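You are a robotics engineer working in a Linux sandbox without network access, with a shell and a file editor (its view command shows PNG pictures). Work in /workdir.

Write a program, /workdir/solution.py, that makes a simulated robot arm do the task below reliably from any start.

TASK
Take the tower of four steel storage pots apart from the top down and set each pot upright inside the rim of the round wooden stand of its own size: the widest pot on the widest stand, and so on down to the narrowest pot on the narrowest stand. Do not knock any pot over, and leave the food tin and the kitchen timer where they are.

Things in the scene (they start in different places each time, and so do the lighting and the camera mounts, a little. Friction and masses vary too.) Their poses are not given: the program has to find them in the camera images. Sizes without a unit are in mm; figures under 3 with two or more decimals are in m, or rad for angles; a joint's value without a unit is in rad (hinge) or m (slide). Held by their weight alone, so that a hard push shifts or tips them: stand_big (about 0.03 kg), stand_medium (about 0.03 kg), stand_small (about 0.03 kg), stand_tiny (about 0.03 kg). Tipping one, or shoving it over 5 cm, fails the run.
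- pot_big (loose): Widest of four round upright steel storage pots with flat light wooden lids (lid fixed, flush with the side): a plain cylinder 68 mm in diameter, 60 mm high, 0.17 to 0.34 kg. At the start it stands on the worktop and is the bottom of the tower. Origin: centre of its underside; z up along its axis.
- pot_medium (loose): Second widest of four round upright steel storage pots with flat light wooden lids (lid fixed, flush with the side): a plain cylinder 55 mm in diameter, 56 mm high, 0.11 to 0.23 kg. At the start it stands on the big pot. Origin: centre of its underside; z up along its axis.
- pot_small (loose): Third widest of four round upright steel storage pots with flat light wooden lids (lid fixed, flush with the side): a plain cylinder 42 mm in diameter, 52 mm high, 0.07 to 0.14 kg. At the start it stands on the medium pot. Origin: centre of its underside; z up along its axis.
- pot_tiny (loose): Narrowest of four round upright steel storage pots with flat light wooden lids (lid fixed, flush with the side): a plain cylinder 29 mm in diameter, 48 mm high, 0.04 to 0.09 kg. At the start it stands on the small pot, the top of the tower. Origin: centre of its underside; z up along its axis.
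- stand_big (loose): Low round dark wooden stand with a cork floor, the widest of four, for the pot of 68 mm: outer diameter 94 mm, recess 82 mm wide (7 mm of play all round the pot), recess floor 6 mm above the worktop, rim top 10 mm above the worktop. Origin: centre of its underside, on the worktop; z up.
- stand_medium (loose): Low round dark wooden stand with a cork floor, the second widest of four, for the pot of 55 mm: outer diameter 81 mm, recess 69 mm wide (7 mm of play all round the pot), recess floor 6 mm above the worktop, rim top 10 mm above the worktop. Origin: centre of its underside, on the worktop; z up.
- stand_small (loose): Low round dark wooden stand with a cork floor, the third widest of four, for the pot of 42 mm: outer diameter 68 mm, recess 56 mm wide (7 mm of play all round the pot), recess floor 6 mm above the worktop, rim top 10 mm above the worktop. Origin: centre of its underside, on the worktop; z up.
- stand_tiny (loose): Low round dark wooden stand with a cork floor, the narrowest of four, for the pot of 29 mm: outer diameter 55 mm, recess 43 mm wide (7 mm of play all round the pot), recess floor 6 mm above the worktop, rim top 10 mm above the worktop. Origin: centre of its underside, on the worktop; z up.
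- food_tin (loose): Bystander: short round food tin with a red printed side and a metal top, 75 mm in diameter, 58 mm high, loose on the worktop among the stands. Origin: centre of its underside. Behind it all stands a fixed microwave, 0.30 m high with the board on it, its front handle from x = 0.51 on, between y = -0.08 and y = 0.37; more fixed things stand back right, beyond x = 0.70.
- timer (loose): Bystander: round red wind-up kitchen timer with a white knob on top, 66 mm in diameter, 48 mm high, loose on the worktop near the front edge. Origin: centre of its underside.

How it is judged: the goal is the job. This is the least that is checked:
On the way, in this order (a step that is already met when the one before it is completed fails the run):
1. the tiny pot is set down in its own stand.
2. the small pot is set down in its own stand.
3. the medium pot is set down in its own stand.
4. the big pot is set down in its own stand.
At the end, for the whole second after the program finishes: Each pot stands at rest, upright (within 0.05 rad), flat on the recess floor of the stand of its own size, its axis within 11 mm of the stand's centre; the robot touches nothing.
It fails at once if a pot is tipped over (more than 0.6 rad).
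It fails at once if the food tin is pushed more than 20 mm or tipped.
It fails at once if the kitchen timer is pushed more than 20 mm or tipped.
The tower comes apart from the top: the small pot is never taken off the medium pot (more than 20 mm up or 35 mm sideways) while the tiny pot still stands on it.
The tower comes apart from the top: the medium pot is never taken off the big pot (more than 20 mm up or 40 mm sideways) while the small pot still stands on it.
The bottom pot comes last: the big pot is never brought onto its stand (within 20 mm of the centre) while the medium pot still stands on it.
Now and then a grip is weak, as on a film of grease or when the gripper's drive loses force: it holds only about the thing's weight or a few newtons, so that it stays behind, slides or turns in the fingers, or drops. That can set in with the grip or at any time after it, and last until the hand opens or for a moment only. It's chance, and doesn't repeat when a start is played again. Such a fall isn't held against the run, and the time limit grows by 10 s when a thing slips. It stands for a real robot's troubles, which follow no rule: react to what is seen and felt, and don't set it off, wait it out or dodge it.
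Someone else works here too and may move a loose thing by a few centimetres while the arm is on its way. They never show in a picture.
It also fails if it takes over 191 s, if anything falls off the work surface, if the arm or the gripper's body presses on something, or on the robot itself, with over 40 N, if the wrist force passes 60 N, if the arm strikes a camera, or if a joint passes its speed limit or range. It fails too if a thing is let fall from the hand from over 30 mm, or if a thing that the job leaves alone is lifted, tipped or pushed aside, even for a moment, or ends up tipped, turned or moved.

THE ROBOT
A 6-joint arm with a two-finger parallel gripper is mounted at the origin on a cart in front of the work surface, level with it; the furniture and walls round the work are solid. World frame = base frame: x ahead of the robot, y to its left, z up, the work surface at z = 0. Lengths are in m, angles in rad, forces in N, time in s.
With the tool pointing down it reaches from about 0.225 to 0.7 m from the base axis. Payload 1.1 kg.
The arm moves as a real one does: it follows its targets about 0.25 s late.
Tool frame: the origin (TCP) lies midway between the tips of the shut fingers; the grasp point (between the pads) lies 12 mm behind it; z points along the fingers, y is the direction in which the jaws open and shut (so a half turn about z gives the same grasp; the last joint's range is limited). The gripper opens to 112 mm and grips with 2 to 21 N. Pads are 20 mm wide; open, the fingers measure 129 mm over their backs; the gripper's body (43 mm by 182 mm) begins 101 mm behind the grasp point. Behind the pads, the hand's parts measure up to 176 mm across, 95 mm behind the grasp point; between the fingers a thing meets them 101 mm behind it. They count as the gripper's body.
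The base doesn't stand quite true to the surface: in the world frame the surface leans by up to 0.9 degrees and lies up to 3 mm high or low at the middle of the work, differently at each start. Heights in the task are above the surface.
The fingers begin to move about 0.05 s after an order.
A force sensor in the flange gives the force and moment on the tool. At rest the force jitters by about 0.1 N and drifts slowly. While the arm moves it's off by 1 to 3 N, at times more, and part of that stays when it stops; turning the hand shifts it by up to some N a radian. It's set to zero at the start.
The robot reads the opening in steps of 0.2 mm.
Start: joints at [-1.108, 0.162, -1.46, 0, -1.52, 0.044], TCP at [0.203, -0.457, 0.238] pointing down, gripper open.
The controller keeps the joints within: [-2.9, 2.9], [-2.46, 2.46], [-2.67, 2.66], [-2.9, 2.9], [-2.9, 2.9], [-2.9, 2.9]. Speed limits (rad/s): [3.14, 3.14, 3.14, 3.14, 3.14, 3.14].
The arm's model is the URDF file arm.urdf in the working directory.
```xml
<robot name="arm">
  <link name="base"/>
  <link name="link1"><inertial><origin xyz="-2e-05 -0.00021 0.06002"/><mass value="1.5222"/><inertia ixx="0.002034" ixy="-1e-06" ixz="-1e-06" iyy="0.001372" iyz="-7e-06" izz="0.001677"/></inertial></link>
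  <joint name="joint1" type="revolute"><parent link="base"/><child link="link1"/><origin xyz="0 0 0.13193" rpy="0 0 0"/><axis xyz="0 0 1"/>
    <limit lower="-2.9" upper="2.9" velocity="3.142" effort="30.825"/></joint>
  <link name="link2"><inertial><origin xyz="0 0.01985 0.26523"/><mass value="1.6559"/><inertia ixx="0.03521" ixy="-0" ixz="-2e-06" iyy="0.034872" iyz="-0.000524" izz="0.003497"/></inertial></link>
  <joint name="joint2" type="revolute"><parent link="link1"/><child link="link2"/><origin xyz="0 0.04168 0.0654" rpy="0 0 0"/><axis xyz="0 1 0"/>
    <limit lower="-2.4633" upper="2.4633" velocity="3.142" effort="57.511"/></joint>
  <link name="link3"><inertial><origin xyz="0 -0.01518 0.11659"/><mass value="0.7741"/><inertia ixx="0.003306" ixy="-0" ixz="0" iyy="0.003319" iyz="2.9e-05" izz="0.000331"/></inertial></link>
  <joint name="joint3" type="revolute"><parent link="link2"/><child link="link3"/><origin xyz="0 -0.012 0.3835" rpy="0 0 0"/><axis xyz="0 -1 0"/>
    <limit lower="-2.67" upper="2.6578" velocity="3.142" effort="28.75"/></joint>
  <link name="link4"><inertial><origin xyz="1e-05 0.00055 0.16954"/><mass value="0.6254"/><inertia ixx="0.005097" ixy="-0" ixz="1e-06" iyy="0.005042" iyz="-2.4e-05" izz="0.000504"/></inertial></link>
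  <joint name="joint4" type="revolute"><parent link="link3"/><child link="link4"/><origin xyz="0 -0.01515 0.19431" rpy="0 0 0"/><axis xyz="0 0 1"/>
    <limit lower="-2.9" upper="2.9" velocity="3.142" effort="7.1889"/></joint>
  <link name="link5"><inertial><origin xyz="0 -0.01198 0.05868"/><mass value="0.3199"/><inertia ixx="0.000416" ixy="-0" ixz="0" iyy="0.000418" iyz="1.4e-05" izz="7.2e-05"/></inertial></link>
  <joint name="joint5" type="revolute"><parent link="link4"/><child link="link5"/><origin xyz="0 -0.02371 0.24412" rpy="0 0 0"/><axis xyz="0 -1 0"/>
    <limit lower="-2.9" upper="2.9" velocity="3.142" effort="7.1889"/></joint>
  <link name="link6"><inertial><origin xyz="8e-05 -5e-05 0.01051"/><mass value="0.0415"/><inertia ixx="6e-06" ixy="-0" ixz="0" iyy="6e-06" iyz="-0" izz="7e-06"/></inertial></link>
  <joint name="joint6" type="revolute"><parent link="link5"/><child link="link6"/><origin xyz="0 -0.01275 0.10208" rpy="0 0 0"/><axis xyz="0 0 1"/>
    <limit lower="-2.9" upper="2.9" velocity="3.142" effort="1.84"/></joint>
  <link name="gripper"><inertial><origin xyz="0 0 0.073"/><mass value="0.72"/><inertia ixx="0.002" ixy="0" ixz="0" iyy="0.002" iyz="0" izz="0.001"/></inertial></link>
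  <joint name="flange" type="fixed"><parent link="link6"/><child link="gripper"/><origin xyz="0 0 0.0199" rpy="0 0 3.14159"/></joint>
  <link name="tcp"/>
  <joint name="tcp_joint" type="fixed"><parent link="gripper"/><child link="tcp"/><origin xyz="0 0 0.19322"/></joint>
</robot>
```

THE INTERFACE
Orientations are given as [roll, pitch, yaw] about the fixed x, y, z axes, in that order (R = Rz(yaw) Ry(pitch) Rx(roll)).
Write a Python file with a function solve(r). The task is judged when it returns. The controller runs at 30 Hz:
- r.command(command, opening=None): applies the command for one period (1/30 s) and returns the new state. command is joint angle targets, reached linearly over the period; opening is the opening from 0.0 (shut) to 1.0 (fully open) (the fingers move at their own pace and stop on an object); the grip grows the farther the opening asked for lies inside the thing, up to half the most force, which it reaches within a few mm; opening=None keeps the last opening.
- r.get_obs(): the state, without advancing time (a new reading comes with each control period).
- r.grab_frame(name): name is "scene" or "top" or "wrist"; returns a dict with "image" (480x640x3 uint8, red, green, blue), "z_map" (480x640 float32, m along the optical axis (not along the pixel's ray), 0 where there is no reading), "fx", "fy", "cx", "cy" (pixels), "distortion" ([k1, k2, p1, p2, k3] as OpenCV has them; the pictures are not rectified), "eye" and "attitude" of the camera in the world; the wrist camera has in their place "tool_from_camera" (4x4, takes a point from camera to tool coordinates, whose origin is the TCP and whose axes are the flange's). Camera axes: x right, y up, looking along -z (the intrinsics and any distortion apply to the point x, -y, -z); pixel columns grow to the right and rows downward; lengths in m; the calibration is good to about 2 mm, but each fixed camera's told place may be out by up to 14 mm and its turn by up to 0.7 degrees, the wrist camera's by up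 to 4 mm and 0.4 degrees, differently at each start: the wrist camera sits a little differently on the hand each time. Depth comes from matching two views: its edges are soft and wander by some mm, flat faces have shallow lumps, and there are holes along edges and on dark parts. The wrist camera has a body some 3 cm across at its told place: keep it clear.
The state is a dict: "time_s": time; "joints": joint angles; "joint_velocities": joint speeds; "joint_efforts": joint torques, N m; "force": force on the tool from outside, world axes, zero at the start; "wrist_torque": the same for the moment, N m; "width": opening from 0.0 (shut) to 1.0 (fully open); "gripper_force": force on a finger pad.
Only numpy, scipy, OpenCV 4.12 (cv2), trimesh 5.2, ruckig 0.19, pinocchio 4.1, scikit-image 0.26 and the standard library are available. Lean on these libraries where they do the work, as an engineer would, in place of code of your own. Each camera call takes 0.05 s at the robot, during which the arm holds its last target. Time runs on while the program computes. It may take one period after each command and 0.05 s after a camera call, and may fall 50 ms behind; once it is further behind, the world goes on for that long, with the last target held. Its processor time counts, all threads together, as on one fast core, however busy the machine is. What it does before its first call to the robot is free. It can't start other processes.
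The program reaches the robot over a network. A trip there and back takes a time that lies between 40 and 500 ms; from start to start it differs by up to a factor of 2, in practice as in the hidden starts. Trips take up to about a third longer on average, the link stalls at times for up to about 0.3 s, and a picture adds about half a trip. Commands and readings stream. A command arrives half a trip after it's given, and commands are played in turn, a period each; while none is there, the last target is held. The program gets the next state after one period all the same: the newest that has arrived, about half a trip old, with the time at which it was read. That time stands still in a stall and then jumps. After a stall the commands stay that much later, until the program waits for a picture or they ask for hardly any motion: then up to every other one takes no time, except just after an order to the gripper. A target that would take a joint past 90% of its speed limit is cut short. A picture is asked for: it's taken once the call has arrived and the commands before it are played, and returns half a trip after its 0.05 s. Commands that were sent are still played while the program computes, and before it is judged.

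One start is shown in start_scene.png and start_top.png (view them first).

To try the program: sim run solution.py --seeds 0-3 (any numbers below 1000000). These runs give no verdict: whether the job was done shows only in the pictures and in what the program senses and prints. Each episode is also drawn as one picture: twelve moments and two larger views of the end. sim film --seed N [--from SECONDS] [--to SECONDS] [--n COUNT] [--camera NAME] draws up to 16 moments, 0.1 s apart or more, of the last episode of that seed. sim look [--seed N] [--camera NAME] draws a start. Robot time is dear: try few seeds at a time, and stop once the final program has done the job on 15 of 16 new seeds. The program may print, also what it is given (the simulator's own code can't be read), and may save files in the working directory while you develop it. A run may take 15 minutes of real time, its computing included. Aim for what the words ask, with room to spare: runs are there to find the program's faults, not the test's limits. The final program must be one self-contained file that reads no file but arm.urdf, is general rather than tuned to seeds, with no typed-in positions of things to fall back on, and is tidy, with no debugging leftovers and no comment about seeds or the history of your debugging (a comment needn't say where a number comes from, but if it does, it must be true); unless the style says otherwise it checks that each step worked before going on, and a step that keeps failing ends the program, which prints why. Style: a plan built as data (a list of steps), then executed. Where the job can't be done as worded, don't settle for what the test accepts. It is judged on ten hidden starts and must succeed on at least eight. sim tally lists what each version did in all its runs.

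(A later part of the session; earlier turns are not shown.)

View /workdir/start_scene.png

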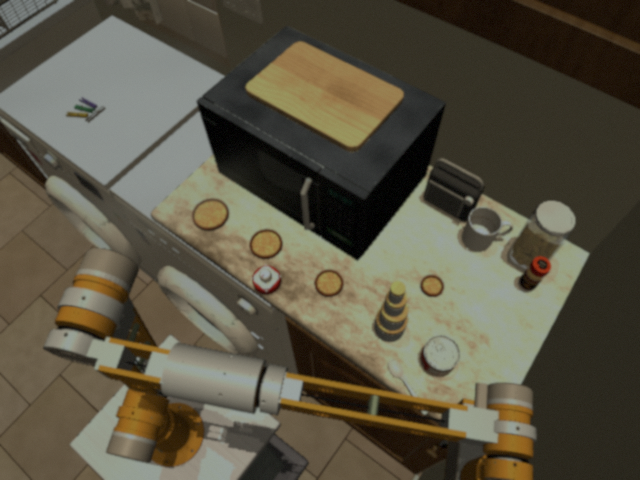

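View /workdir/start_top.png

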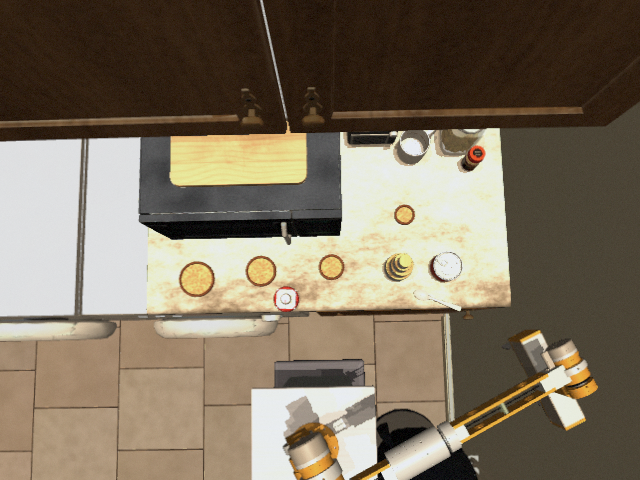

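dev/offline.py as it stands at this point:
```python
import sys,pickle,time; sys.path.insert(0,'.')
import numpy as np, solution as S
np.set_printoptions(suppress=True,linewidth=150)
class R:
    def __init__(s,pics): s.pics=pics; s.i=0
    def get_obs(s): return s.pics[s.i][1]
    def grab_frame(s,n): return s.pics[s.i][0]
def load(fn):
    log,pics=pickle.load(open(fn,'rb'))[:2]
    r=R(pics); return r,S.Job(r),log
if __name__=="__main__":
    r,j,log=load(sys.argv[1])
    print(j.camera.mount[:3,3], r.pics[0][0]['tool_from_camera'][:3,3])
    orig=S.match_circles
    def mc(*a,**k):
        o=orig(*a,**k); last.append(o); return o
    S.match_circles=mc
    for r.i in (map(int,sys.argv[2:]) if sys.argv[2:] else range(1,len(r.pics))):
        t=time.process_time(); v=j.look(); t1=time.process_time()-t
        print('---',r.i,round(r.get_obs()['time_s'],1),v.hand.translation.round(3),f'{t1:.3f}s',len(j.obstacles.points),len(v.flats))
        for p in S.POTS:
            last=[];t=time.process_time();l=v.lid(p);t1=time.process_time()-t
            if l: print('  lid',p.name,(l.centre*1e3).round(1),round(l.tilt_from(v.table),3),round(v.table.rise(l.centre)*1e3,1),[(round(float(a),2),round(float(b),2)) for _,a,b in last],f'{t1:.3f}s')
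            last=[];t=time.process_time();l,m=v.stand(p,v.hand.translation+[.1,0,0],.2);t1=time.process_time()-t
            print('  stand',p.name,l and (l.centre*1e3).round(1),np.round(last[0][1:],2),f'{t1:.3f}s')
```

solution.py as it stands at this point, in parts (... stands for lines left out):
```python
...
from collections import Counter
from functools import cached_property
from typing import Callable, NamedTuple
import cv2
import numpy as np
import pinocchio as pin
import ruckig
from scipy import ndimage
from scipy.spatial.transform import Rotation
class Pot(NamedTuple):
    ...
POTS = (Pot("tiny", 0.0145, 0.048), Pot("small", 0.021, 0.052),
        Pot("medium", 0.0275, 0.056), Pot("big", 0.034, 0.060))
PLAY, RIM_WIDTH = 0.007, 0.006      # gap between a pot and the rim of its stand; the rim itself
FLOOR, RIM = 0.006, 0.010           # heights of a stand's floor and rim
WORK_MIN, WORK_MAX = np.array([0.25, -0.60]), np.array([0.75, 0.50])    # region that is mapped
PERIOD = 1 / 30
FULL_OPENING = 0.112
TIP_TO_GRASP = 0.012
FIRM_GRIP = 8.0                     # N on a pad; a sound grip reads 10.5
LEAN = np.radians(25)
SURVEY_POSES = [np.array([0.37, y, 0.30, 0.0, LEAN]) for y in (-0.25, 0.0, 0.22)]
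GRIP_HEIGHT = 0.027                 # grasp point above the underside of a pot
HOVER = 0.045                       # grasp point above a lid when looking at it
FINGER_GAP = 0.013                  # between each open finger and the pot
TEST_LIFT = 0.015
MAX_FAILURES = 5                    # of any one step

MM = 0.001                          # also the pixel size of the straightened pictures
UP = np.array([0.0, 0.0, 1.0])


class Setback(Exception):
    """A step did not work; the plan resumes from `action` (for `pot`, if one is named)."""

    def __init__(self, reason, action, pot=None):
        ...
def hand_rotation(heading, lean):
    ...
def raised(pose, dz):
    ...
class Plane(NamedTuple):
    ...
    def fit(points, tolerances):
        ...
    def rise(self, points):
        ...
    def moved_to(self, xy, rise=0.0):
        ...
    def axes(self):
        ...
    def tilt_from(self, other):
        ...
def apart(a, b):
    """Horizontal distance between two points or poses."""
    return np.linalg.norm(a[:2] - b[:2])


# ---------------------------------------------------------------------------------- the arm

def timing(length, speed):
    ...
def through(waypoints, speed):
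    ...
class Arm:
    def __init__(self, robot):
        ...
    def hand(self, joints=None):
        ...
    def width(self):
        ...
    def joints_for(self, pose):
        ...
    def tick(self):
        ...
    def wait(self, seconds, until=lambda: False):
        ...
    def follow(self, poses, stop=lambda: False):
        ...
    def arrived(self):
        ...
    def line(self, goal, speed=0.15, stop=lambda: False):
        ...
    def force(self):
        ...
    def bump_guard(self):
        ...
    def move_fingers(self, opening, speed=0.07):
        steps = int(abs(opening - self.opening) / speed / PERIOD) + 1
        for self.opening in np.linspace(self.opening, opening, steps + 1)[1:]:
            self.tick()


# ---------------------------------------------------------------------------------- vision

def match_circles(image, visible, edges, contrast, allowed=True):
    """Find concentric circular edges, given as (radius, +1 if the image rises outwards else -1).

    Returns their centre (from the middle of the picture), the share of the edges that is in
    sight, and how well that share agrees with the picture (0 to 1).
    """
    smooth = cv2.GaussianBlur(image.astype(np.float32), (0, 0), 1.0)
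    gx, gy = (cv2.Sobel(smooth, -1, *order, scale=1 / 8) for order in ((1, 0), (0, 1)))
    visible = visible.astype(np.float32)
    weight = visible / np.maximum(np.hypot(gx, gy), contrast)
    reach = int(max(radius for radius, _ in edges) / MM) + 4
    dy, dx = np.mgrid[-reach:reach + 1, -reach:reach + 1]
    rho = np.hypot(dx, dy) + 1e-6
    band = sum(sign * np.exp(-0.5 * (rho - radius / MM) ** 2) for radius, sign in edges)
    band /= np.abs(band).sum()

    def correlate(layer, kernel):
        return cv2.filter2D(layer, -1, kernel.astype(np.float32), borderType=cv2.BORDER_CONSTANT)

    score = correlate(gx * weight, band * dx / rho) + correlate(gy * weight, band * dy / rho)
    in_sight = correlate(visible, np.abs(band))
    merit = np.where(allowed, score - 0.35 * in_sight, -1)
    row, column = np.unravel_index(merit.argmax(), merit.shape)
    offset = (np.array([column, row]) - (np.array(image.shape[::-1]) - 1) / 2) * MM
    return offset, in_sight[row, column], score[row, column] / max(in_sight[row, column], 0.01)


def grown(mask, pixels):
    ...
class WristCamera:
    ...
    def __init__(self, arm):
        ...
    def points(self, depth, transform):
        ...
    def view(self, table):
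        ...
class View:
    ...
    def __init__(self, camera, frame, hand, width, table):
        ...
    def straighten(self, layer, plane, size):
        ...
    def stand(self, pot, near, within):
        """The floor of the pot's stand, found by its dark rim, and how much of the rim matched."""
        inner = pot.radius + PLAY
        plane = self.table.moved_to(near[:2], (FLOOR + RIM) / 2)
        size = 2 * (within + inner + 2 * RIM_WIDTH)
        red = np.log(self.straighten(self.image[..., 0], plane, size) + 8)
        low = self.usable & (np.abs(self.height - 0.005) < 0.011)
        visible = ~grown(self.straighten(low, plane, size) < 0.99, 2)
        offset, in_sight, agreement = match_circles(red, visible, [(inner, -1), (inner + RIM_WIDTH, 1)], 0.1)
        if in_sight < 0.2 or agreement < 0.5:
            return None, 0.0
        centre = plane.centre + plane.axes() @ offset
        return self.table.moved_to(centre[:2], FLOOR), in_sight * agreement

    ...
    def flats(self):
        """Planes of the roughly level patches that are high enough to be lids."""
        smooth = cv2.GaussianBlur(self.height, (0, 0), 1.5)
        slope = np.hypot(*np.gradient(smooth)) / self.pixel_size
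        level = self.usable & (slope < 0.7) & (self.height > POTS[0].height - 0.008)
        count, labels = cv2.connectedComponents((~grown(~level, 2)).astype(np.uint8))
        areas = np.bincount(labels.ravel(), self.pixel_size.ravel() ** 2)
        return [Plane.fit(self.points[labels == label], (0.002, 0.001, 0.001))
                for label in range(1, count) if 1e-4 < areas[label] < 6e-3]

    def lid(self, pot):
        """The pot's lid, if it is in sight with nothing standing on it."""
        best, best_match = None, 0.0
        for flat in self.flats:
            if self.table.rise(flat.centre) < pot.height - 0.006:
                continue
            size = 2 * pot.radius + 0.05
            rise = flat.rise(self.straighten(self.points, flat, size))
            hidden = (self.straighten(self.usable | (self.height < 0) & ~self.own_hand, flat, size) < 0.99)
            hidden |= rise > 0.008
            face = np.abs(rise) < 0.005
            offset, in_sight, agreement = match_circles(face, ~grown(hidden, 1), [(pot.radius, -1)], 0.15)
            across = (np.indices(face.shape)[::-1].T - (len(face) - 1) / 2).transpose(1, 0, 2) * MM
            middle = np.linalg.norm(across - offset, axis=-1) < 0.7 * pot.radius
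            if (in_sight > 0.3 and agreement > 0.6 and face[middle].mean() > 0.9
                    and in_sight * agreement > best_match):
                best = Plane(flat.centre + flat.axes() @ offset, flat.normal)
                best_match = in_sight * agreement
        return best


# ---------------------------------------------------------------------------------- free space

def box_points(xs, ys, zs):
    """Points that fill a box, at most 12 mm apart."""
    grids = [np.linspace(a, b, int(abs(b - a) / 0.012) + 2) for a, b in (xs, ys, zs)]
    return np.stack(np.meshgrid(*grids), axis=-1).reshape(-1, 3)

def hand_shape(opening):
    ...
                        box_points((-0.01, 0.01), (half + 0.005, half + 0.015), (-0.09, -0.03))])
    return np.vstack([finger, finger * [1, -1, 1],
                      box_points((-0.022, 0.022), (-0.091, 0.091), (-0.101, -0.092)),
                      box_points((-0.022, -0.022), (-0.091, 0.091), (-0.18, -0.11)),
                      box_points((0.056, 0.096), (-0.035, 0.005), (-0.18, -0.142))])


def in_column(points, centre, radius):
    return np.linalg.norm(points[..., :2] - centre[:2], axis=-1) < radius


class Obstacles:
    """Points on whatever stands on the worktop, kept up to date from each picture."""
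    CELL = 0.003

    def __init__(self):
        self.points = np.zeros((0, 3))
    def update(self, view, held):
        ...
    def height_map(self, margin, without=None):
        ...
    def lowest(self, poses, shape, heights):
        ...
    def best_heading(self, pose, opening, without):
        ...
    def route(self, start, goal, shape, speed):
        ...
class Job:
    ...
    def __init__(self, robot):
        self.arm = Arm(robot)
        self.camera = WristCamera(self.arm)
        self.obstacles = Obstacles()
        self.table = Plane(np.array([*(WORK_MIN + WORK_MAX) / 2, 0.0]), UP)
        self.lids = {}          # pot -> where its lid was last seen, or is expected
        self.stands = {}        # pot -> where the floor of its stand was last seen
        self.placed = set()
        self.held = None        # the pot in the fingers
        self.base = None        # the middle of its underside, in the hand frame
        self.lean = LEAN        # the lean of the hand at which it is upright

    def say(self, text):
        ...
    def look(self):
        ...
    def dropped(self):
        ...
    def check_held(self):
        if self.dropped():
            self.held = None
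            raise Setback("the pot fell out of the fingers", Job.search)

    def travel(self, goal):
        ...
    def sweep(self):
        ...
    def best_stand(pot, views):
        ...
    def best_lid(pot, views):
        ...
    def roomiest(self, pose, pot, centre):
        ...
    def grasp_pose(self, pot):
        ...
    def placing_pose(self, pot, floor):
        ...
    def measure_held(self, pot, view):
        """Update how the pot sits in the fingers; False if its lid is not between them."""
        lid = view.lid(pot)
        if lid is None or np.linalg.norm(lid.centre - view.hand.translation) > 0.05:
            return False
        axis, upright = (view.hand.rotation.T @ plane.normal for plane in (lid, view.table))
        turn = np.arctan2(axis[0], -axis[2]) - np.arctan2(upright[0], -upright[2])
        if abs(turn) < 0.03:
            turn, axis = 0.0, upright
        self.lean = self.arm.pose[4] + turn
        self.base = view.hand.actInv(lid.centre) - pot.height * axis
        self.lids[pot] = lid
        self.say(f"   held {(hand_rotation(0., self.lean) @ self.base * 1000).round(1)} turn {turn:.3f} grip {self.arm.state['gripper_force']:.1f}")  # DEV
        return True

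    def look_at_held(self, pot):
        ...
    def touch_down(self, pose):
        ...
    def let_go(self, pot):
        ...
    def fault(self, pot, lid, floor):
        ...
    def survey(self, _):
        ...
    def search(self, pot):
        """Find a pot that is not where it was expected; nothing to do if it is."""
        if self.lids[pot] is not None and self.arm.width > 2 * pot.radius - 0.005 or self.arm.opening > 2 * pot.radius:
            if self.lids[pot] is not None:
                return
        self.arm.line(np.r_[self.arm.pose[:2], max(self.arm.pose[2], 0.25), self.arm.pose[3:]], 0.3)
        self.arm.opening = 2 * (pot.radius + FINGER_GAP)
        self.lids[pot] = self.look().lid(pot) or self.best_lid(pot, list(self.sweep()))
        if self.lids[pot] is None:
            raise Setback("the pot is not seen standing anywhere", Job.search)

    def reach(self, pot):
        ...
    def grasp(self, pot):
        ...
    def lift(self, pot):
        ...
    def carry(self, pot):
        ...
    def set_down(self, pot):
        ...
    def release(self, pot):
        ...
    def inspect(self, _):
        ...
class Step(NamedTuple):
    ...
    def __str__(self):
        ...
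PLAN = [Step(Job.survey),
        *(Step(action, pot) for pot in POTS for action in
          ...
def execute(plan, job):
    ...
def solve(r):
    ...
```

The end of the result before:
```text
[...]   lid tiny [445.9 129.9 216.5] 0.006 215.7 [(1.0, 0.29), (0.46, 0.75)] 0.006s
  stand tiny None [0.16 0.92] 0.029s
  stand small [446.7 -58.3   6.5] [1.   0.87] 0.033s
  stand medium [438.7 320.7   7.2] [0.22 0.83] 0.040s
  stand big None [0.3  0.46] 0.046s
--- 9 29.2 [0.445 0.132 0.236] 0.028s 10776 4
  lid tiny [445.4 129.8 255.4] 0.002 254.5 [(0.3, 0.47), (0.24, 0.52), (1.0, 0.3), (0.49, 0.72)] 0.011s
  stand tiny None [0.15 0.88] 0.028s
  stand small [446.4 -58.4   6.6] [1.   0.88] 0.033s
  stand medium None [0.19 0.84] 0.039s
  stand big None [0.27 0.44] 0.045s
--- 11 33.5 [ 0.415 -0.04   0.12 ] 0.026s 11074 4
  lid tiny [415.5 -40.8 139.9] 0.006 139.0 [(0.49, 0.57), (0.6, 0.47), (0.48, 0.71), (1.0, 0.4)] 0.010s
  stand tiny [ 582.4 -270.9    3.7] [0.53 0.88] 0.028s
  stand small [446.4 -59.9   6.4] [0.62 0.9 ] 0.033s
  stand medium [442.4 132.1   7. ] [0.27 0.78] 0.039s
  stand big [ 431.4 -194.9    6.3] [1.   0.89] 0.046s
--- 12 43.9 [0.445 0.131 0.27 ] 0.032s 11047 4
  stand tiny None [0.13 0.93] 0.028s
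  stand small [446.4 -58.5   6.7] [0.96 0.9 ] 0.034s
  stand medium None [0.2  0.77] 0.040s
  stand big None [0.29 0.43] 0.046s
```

```bash
cd /workdir; python - <<'E'
import sys; sys.path[:0]=['dev','.']
from offline import *
import cv2
r,j,log=load('dev/p1.pkl')
rows=[]
for r.i,c,rad in [(3,[.444,.1288,.2167],.0145),(6,[.4455,.1286,.2166],.0145),(7,[.4457,.1282,.2165],.0145),(9,[.4454,.1298,.2554],.0145),(11,[.4155,-.0408,.1399],.0145),(11,[.4155,-.0408,.1399],.0145),(2,[.4389,.3133,.056],.0375),(6,[.4389,.3133,.056],.0375)]:
    v=j.look();pl=S.Plane(np.array(c),v.table.normal)
    rise=pl.rise(v.straighten(v.points,pl,.1));im=v.straighten(v.image,pl,.1)[...,::-1].astype(np.uint8)
    yy,xx=np.mgrid[-50:51,-50:51];rho=np.hypot(xx,yy)
    print(r.i,[ (k,round(float(np.median(rise[abs(rho-k)<.5]))*1e3,1)) for k in range(int(rad*1e3)-5,int(rad*1e3)+6)])
    h=cv2.applyColorMap(np.clip((rise+.04)/.06*255,0,255).astype(np.uint8),cv2.COLORMAP_TURBO)
    h[v.straighten(v.own_hand,pl,.1)>.5]//=2
    t=[cv2.resize(a,None,fx=3.5,fy=3.5,interpolation=cv2.INTER_LINEAR) for a in(im,h)]
    for a in t:cv2.circle(a,(177,177),int(rad*3500),(255,255,255),1)
    rows.append(np.vstack(t))
cv2.imwrite('pics/m.png',np.vstack([np.hstack(rows[:4]),np.hstack(rows[4:])]))
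E
```

View /workdir/pics/m.png

```text
3 [(9, -0.1), (10, -0.1), (11, -0.5), (12, -1.8), (13, -5.7), (14, -19.1), (15, -37.2), (16, -53.9), (17, -127.5), (18, -189.5), (19, -210.8)]
6 [(9, -0.0), (10, -0.1), (11, -0.2), (12, -1.1), (13, -6.2), (14, -28.8), (15, -42.9), (16, -58.9), (17, -91.6), (18, -99.7), (19, -135.8)]
7 [(9, -0.0), (10, -0.0), (11, -0.1), (12, -0.3), (13, -3.3), (14, -28.0), (15, -50.4), (16, -93.4), (17, -152.2), (18, -200.5), (19, -214.6)]
9 [(9, 0.1), (10, -0.1), (11, -0.2), (12, -0.7), (13, -1.6), (14, -7.1), (15, -19.3), (16, -88.7), (17, -140.6), (18, -194.8), (19, -241.8)]
11 [(9, 0.0), (10, -0.0), (11, 0.0), (12, -0.3), (13, -3.0), (14, -13.9), (15, -52.9), (16, -120.0), (17, -129.0), (18, -130.5), (19, -130.3)]
11 [(9, 0.0), (10, -0.0), (11, 0.0), (12, -0.3), (13, -3.0), (14, -13.9), (15, -52.9), (16, -120.0), (17, -129.0), (18, -130.5), (19, -130.3)]
2 [(32, -0.8), (33, -2.4), (34, -4.5), (35, -6.6), (36, -9.9), (37, -14.0), (38, -21.6), (39, -32.9), (40, -44.2), (41, -51.1), (42, -52.9)]
6 [(32, 0.4), (33, 0.4), (34, 0.3), (35, 0.3), (36, 0.2), (37, 0.0), (38, -0.1), (39, -0.6), (40, -1.7), (41, -5.2), (42, -11.5)]
```

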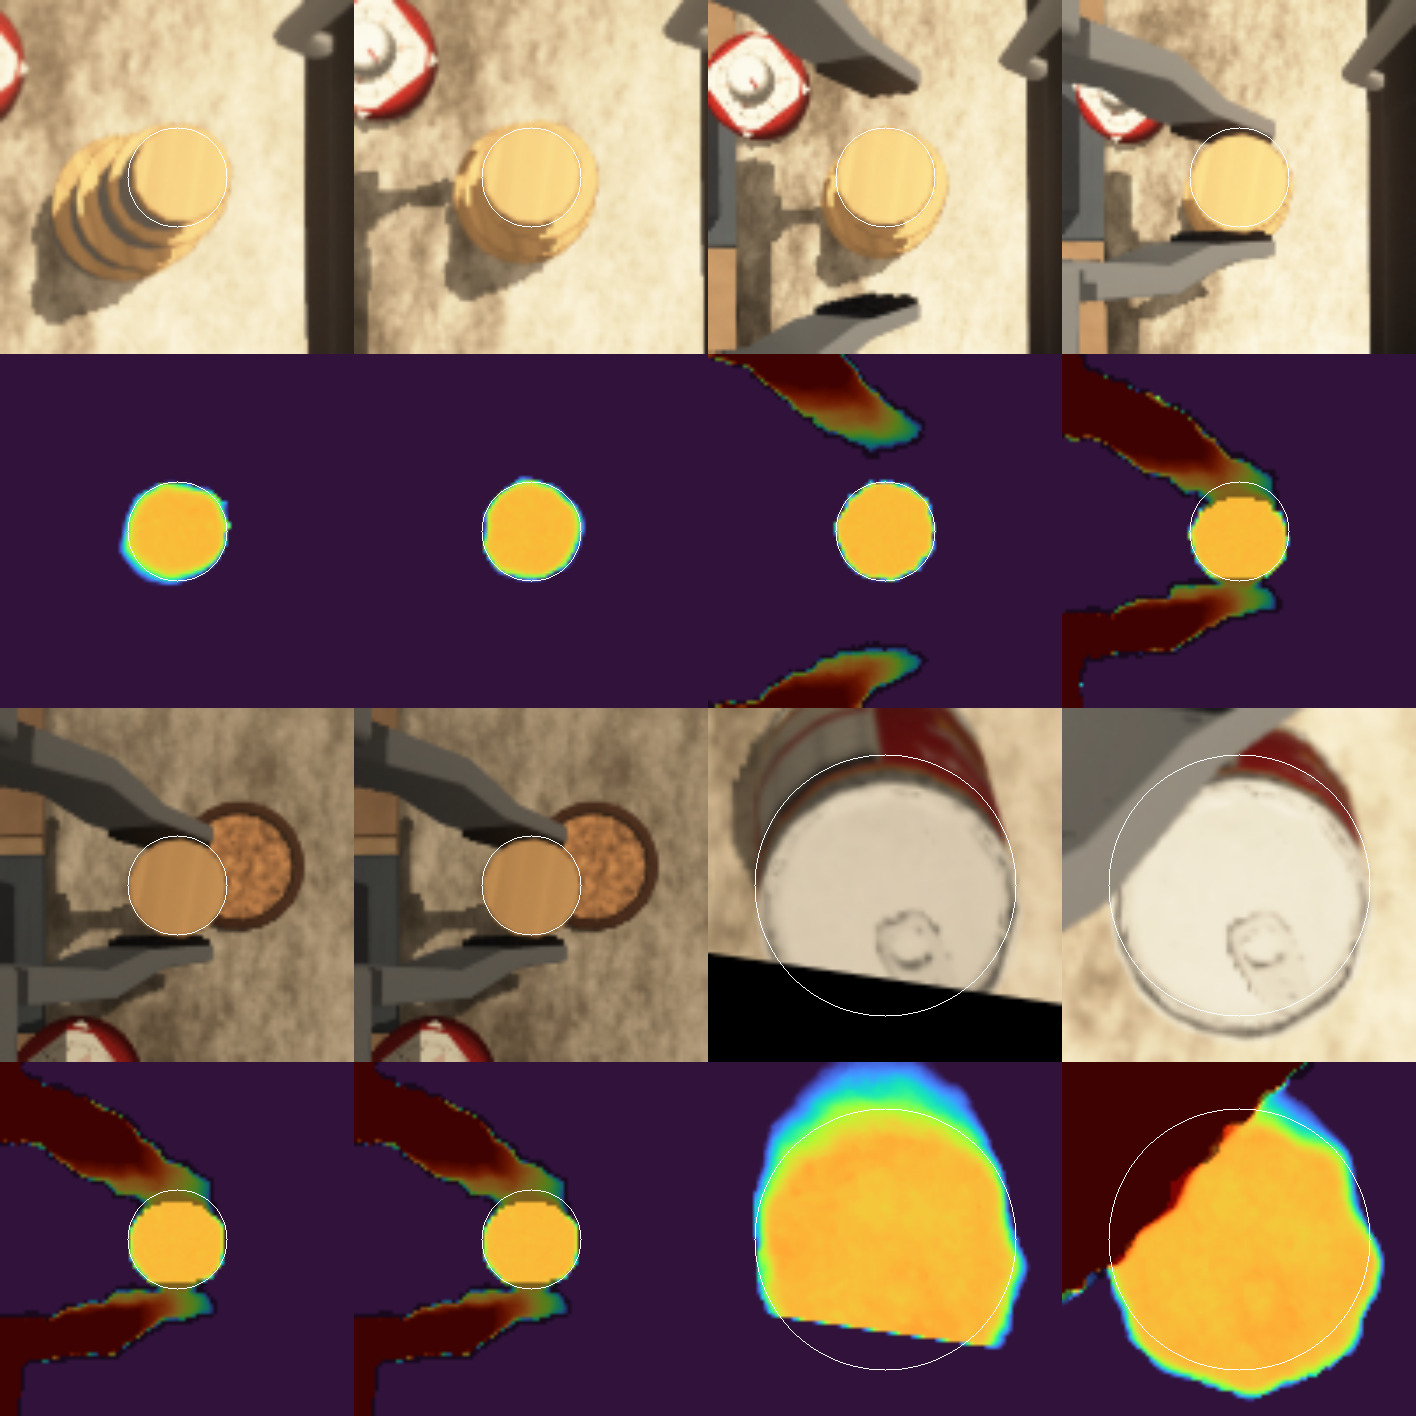

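```bash
cd /workdir; python - <<'E'
s=open('solution.py').read()
def rep(a,b):
    global s
    assert s.count(a)==1,(s.count(a),a); s=s.replace(a,b)
rep('''def match_circles(image, visible, edges, contrast, allowed=True):
    """Find concentric circular edges, given as (radius, +1 if the image rises outwards else -1).

    Returns their centre (from the middle of the picture), the share of the edges that is in
    sight, and how well that share agrees with the picture (0 to 1).
    """
    smooth = cv2.GaussianBlur(image.astype(np.float32), (0, 0), 1.0)
''','''def pixel_offsets(image):
    """Where each pixel of a straightened picture lies from its middle."""
    line = (np.arange(len(image)) - (len(image) - 1) / 2) * MM
    return np.dstack(np.meshgrid(line, line))


def match_circles(image, visible, edges, within, blur):
    """Find concentric circular edges, given as (radius, +1 if the image rises outwards else -1).

    Returns their centre (from the middle of the picture, at most `within` either way), the share
    of the edges that is in sight, and how well that share agrees with the picture (0 to 1).
    """
    smooth = cv2.GaussianBlur(image.astype(np.float32), (0, 0), blur / MM)
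''')
rep("np.maximum(np.hypot(gx, gy), contrast)","np.maximum(np.hypot(gx, gy), FULL_EDGE)")
rep('''    merit = np.where(allowed, score - 0.35 * in_sight, -1)
    row, column = np.unravel_index(merit.argmax(), merit.shape)
    offset = (np.array([column, row]) - (np.array(image.shape[::-1]) - 1) / 2) * MM
    return offset, in_sight[row, column], score[row, column] / max(in_sight[row, column], 0.01)
''','''    offsets = pixel_offsets(image)
    merit = np.where(np.abs(offsets).max(axis=-1) <= within, score - 0.35 * in_sight, -1)
    best = np.unravel_index(merit.argmax(), merit.shape)
    peak = (merit >= merit[best] - 0.1 * abs(merit[best])) & in_column(offsets, offsets[best], 3 * MM)
    return offsets[peak].mean(axis=0), in_sight[best], score[best] / max(in_sight[best], 0.01)
''')
rep('''def in_column(points, centre, radius):
    return np.linalg.norm(points[..., :2] - centre[:2], axis=-1) < radius


''','')
rep('''    return np.linalg.norm(a[:2] - b[:2])
''','''    return np.linalg.norm(a[:2] - b[:2])


def in_column(points, centre, radius):
    return np.linalg.norm(points[..., :2] - centre[:2], axis=-1) < radius
''')
rep('''UP = np.array''','''FULL_EDGE = 0.1                     # change per pixel from which an edge counts in full
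UP = np.array''')
rep('''        offset, in_sight, agreement = match_circles(red, visible, [(inner, -1), (inner + RIM_WIDTH, 1)], 0.1)
''','''        edges = [(inner, -1), (inner + RIM_WIDTH, 1)]
        offset, in_sight, agreement = match_circles(red, visible, edges, within, blur=MM)
''')
a=s.index("    def lid(self, pot):"); b=s.index("# ---------------------------------------------------------------------------------- free space")
s=s[:a]+'''    def lid(self, pot):
        """The pot's lid, if it is in sight with nothing standing on it."""
        best, best_match = None, 0.0
        size = 2 * pot.radius + 0.05
        for flat in self.flats:
            if self.table.rise(flat.centre) < pot.height - 0.006:
                continue
            rise = flat.rise(self.straighten(self.points, flat, size))
            hidden = (self.straighten(~self.own_hand, flat, size) < 0.99) | (rise > 0.008)
            edge = (pot.radius - MM, -1)        # soft depth edges shrink a lid a little
            offset, in_sight, agreement = match_circles(rise > -0.01, ~grown(hidden, 1), [edge], 0.02, blur=1.5 * MM)
            middle = in_column(pixel_offsets(rise), offset, 0.7 * pot.radius)
            bare = np.mean(np.abs(rise[middle]) < 0.004) > 0.9
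            if bare and in_sight > 0.3 and agreement > 0.7 and in_sight * agreement > best_match:
                best, best_match = Plane(flat.centre + flat.axes() @ offset, flat.normal), in_sight * agreement
        return best


'''+s[b:]
rep('''        """Planes of the roughly level patches that are high enough to be lids."""''','''        """Planes of the roughly level wooden patches that are high enough to be lids."""''')
rep('''        return [Plane.fit(self.points[labels == label], (0.002, 0.001, 0.001))
                for label in range(1, count) if 1e-4 < areas[label] < 6e-3]
''','''        patches = [labels == label for label in range(1, count) if 1e-4 < areas[label] < 6e-3]
        blueness = (self.image[..., 2] + 1.0) / (self.image[..., 0] + 1.0)
        worktop = np.median(blueness[self.usable & (np.abs(self.height) < 0.003)])
        return [Plane.fit(self.points[patch], (0.002, 0.001, 0.001))
                for patch in patches if np.median(blueness[patch]) < 0.88 * worktop]
''')
rep('''            self.held = None
            raise Setback("the pot fell''','''            self.lids[self.held] = self.held = None
            raise Setback("the pot fell''')
rep('''        if self.lids[pot] is not None and self.arm.width > 2 * pot.radius - 0.005 or self.arm.opening > 2 * pot.radius:
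            if self.lids[pot] is not None:
                return
''','''        if self.lids[pot]:
            return
''')
rep('''        self.base = view.hand.actInv(lid.centre) - pot.height * axis
''','''        self.base = (view.hand.actInv(lid.centre) - pot.height * axis) * [1, 0, 1]
''')
open('solution.py','w').write(s)
E
cat > dev/rec.py <<'E'
import pickle, sys, os, glob, traceback
import numpy as np
np.set_printoptions(suppress=True)
NS={'__name__':'sol'}
import types
mod=types.ModuleType('sol'); sys.modules['sol']=mod
exec(compile(open('solution.py').read(),'solution.py','exec'),mod.__dict__)
class P:
    def __init__(s,r): s.r=r; s.log=[]; s.pics=[]
    def get_obs(s): return s.r.get_obs()
    def command(s,q,o=None):
        st=s.r.command(q,o); s.log.append((np.array(q),o,st)); return st
    def grab_frame(s,n):
        f=s.r.grab_frame(n); s.pics.append((f,s.r.get_obs())); return f
def solve(r):
    p=P(r)
    try: mod.solve(p)
    except Exception: print(traceback.format_exc())
    finally:
        fn='dev/rec_%d.pkl'%int(abs(p.pics[0][0]['tool_from_camera'][:3,3].sum())*1e9%1e6)
        print('saved',fn)
        pickle.dump((p.log,p.pics),open(fn,'wb'))
E
python dev/offline.py dev/p1.pkl 2 3 4 6 7 8 9 11 12 | grep -v stand;  sim run dev/rec.py --seeds 1
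```

```text
[ 0.0758815 -0.0113784 -0.1615635] [ 0.0758815  -0.01461833 -0.1735635 ]
--- 2 8.6 [ 0.4 -0.   0.3] 0.033s 4617 1
  lid tiny [445.1 124.9 216.6] 0.02 215.6 [(1.0, 0.96)] 0.004s
--- 3 10.9 [0.406 0.145 0.3  ] 0.032s 6380 1
  lid tiny [444.  128.8 216.7] 0.027 215.7 [(1.0, 0.98)] 0.004s
--- 4 13.8 [0.443 0.134 0.27 ] 0.030s 6838 2
  lid tiny [444.8 127.7 216.3] 0.017 215.8 [(0.57, 0.63), (1.0, 0.98)] 0.006s
--- 6 21.1 [0.444 0.132 0.27 ] 0.030s 7071 1
  lid tiny [445.5 128.6 216.6] 0.006 215.7 [(1.0, 0.98)] 0.003s
--- 7 24.9 [0.445 0.132 0.197] 0.029s 7243 1
  lid tiny [445.7 128.2 216.5] 0.002 215.6 [(1.0, 0.98)] 0.004s
--- 8 27.1 [0.446 0.131 0.197] 0.029s 7322 1
  lid tiny [446.1 131.  216.5] 0.006 215.7 [(0.46, 0.98)] 0.004s
--- 9 29.2 [0.445 0.132 0.236] 0.028s 7398 1
  lid tiny [445.5 131.8 255.4] 0.002 254.5 [(0.46, 0.98)] 0.004s
--- 11 33.5 [ 0.415 -0.04   0.12 ] 0.028s 7801 3
  lid tiny [415.6 -39.5 139.9] 0.006 139.0 [(0.6, 0.63), (0.5, 0.55), (0.48, 0.97)] 0.010s
--- 12 43.9 [0.445 0.131 0.27 ] 0.028s 7774 1
  lid tiny [446.9 132.4 216.7] 0.012 215.7 [(1.0, 0.97)] 0.004s
seed 1: stopped at 95.44 s: the program stopped with an error, or used up its computing time (95.44 s, 1.97 s of it while the program computed)
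  peaks (forces smoothed over 0.04 s; joint_speed as a share of its limit): {'wrist_N': 8.87, 'joint_speed': 0.68}
  printed:
    Traceback (most recent call last):
      File "/workdir/dev/rec.py", line 22, in solve
        pickle.dump((p.log,p.pics),open(fn,'wb'))
        ~~~~~~~~~~~^^^^^^^^^^^^^^^^^^^^^^^^^^^^^^
    OSError: [Errno 27] File too large
       8.0 s     stand tiny [ 0.5839 -0.2734  0.0041] lid [0.4435 0.1303 0.2166]
       8.0 s     stand small [ 0.4476 -0.0611  0.0073] lid [0.4435 0.1303 0.1686]
       8.0 s     stand medium [ 0.4605 -0.3769  0.0057] lid [0.4435 0.1303 0.1166]
       8.0 s     stand big [ 0.4311 -0.1958  0.007 ] lid [0.4435 0.1303 0.0606]
      10.9 s     lid [0.446  0.1286 0.2167] moved [ 2.5 -1.7  0.1]
      12.9 s     grasp heading 0.0 shift [-0.2 -0.7 -0.4]
      15.1 s     held [ -0.7  -0.  -27.2] turn 0.000 grip 10.5
      18.6 s     held [ -0.9  -0.  -27.3] turn 0.000 grip 10.5
      18.6 s     stand moved [2.5 0.5 0.6] match 0.76 z 0.072
      21.8 s     held [ -0.8  -0.  -27.3] turn 0.000 grip 10.5
      21.8 s     last look [ 1.  -0.5  0.1] match 0.28 heading 0.0
      24.4 s     touch 0.1 force 7.0
      27.8 s     match 0.73
      27.8 s  tiny pot: 1.4 mm off centre, -0.1 mm high, tilt 0.019
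      30.9 s     lid [0.4478 0.1269 0.1686] moved [ 4.2 -3.4 -0. ]
      33.2 s     grasp heading 0.0 shift [ 0.7 -0.4 -0.3]
      35.4 s     held [  0.2  -0.  -27.1] turn 0.000 grip 10.5
      38.3 s     held [  0.2  -0.  -27.1] turn 0.000 grip 10.5
      38.3 s     stand moved [-0.5  0.5 -1.2] match 0.57 z 0.074
      41.2 s     held [  0.4  -0.  -27.1] turn 0.000 grip 10.5
      41.2 s     last look [ 1.4 -0.2  0.2] match 0.22 heading 0.0
      43.8 s     touch 0.1 force 8.1
      47.0 s     match 0.65
      47.0 s  small pot: 2.4 mm off centre, -0.1 mm high, tilt 0.005
      49.2 s     lid [0.4458 0.1278 0.1165] moved [ 2.2 -2.5 -0.1]
      51.5 s     grasp heading 0.0 shift [ 0.2 -0.3 -0.2]
      53.8 s     held [ -0.2  -0.  -27. ] turn 0.000 grip 10.5
      57.5 s     held [ -0.4  -0.  -27.1] turn 0.000 grip 10.5
      57.5 s     stand moved [ 2.2 -1.6  0.8] match 0.54 z 0.073
      60.5 s     held [ -0.2  -0.  -27.1] turn 0.000 grip 10.5
      63.0 s     touch -0.0 force 8.2
      66.4 s     match 0.53
      66.4 s  medium pot: 0.5 mm off centre, -0.2 mm high, tilt 0.002
      69.5 s     lid [0.4436 0.1264 0.0606] moved [ 0.  -3.9 -0. ]
      72.9 s     grasp heading 0.7 shift [-0.1 -0.7 -0.5]
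      75.3 s     held [ -1.   -0.  -27.3] turn 0.000 grip 10.5
      79.2 s     held [ -1.   -0.  -27.3] turn 0.000 grip 10.5
      79.2 s     stand moved [ 0.5  0.5 -0.1] match 0.43 z 0.095
      82.3 s     held [ -1.1  -0.  -27.3] turn 0.000 grip 10.5
      84.8 s     touch 0.3 force 9.5
      88.2 s     match 0.34
      88.2 s  big pot: 1.2 mm off centre, -0.1 mm high, tilt 0.001
      95.3 s  tiny pot: 0.6 mm off centre, -0.7 mm high, tilt 0.030
      95.3 s  small pot: 2.0 mm off centre, -1.2 mm high, tilt 0.010
      95.3 s  medium pot: 1.4 mm off centre, 0.2 mm high, tilt 0.014
      95.3 s  big pot: 1.1 mm off centre, -0.1 mm high, tilt 0.005
      95.3 s  done: each pot stands in its own stand
    saved dev/rec_300324.pkl
seed 1 drawn, picture: /workdir/pics/film_3_1.png
1 run
```

View /workdir/pics/film_3_1.png

```bash
cd /workdir; ls -la dev; df -h /workdir
```

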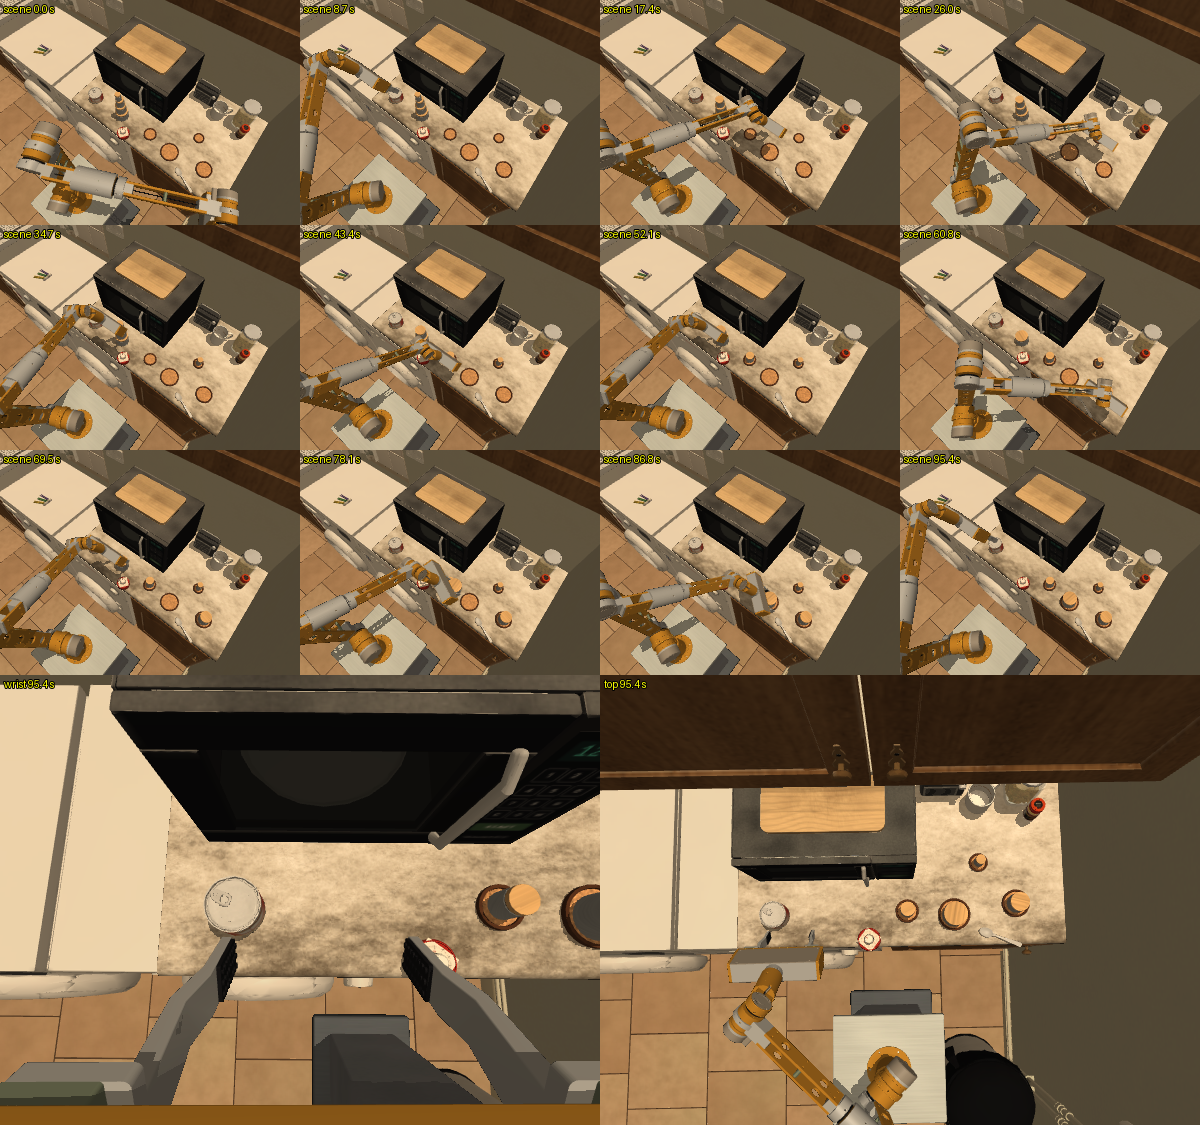

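```text
total 99720
drwxr-xr-x 2 agent agent     4096 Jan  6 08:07 .
drwxr-xr-x 4 agent agent     4096 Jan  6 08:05 ..
-rw-r--r-- 1 agent agent      840 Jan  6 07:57 geo.py
-rw-r--r-- 1 agent agent     1416 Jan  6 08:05 offline.py
-rw-r--r-- 1 agent agent  6452996 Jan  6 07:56 p0.pkl
-rw-r--r-- 1 agent agent 28516539 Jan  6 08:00 p1.pkl
-rw-r--r-- 1 agent agent      410 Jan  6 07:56 probe0.py
-rw-r--r-- 1 agent agent     3064 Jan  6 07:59 probe1.py
-rw-r--r-- 1 agent agent      835 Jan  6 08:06 rec.py
-rw-r--r-- 1 agent agent 67108864 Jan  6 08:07 rec_300324.pkl
Filesystem      Size  Used Avail Use% Mounted on
/dev/vda        252G  2.0G   80G   3% /
```

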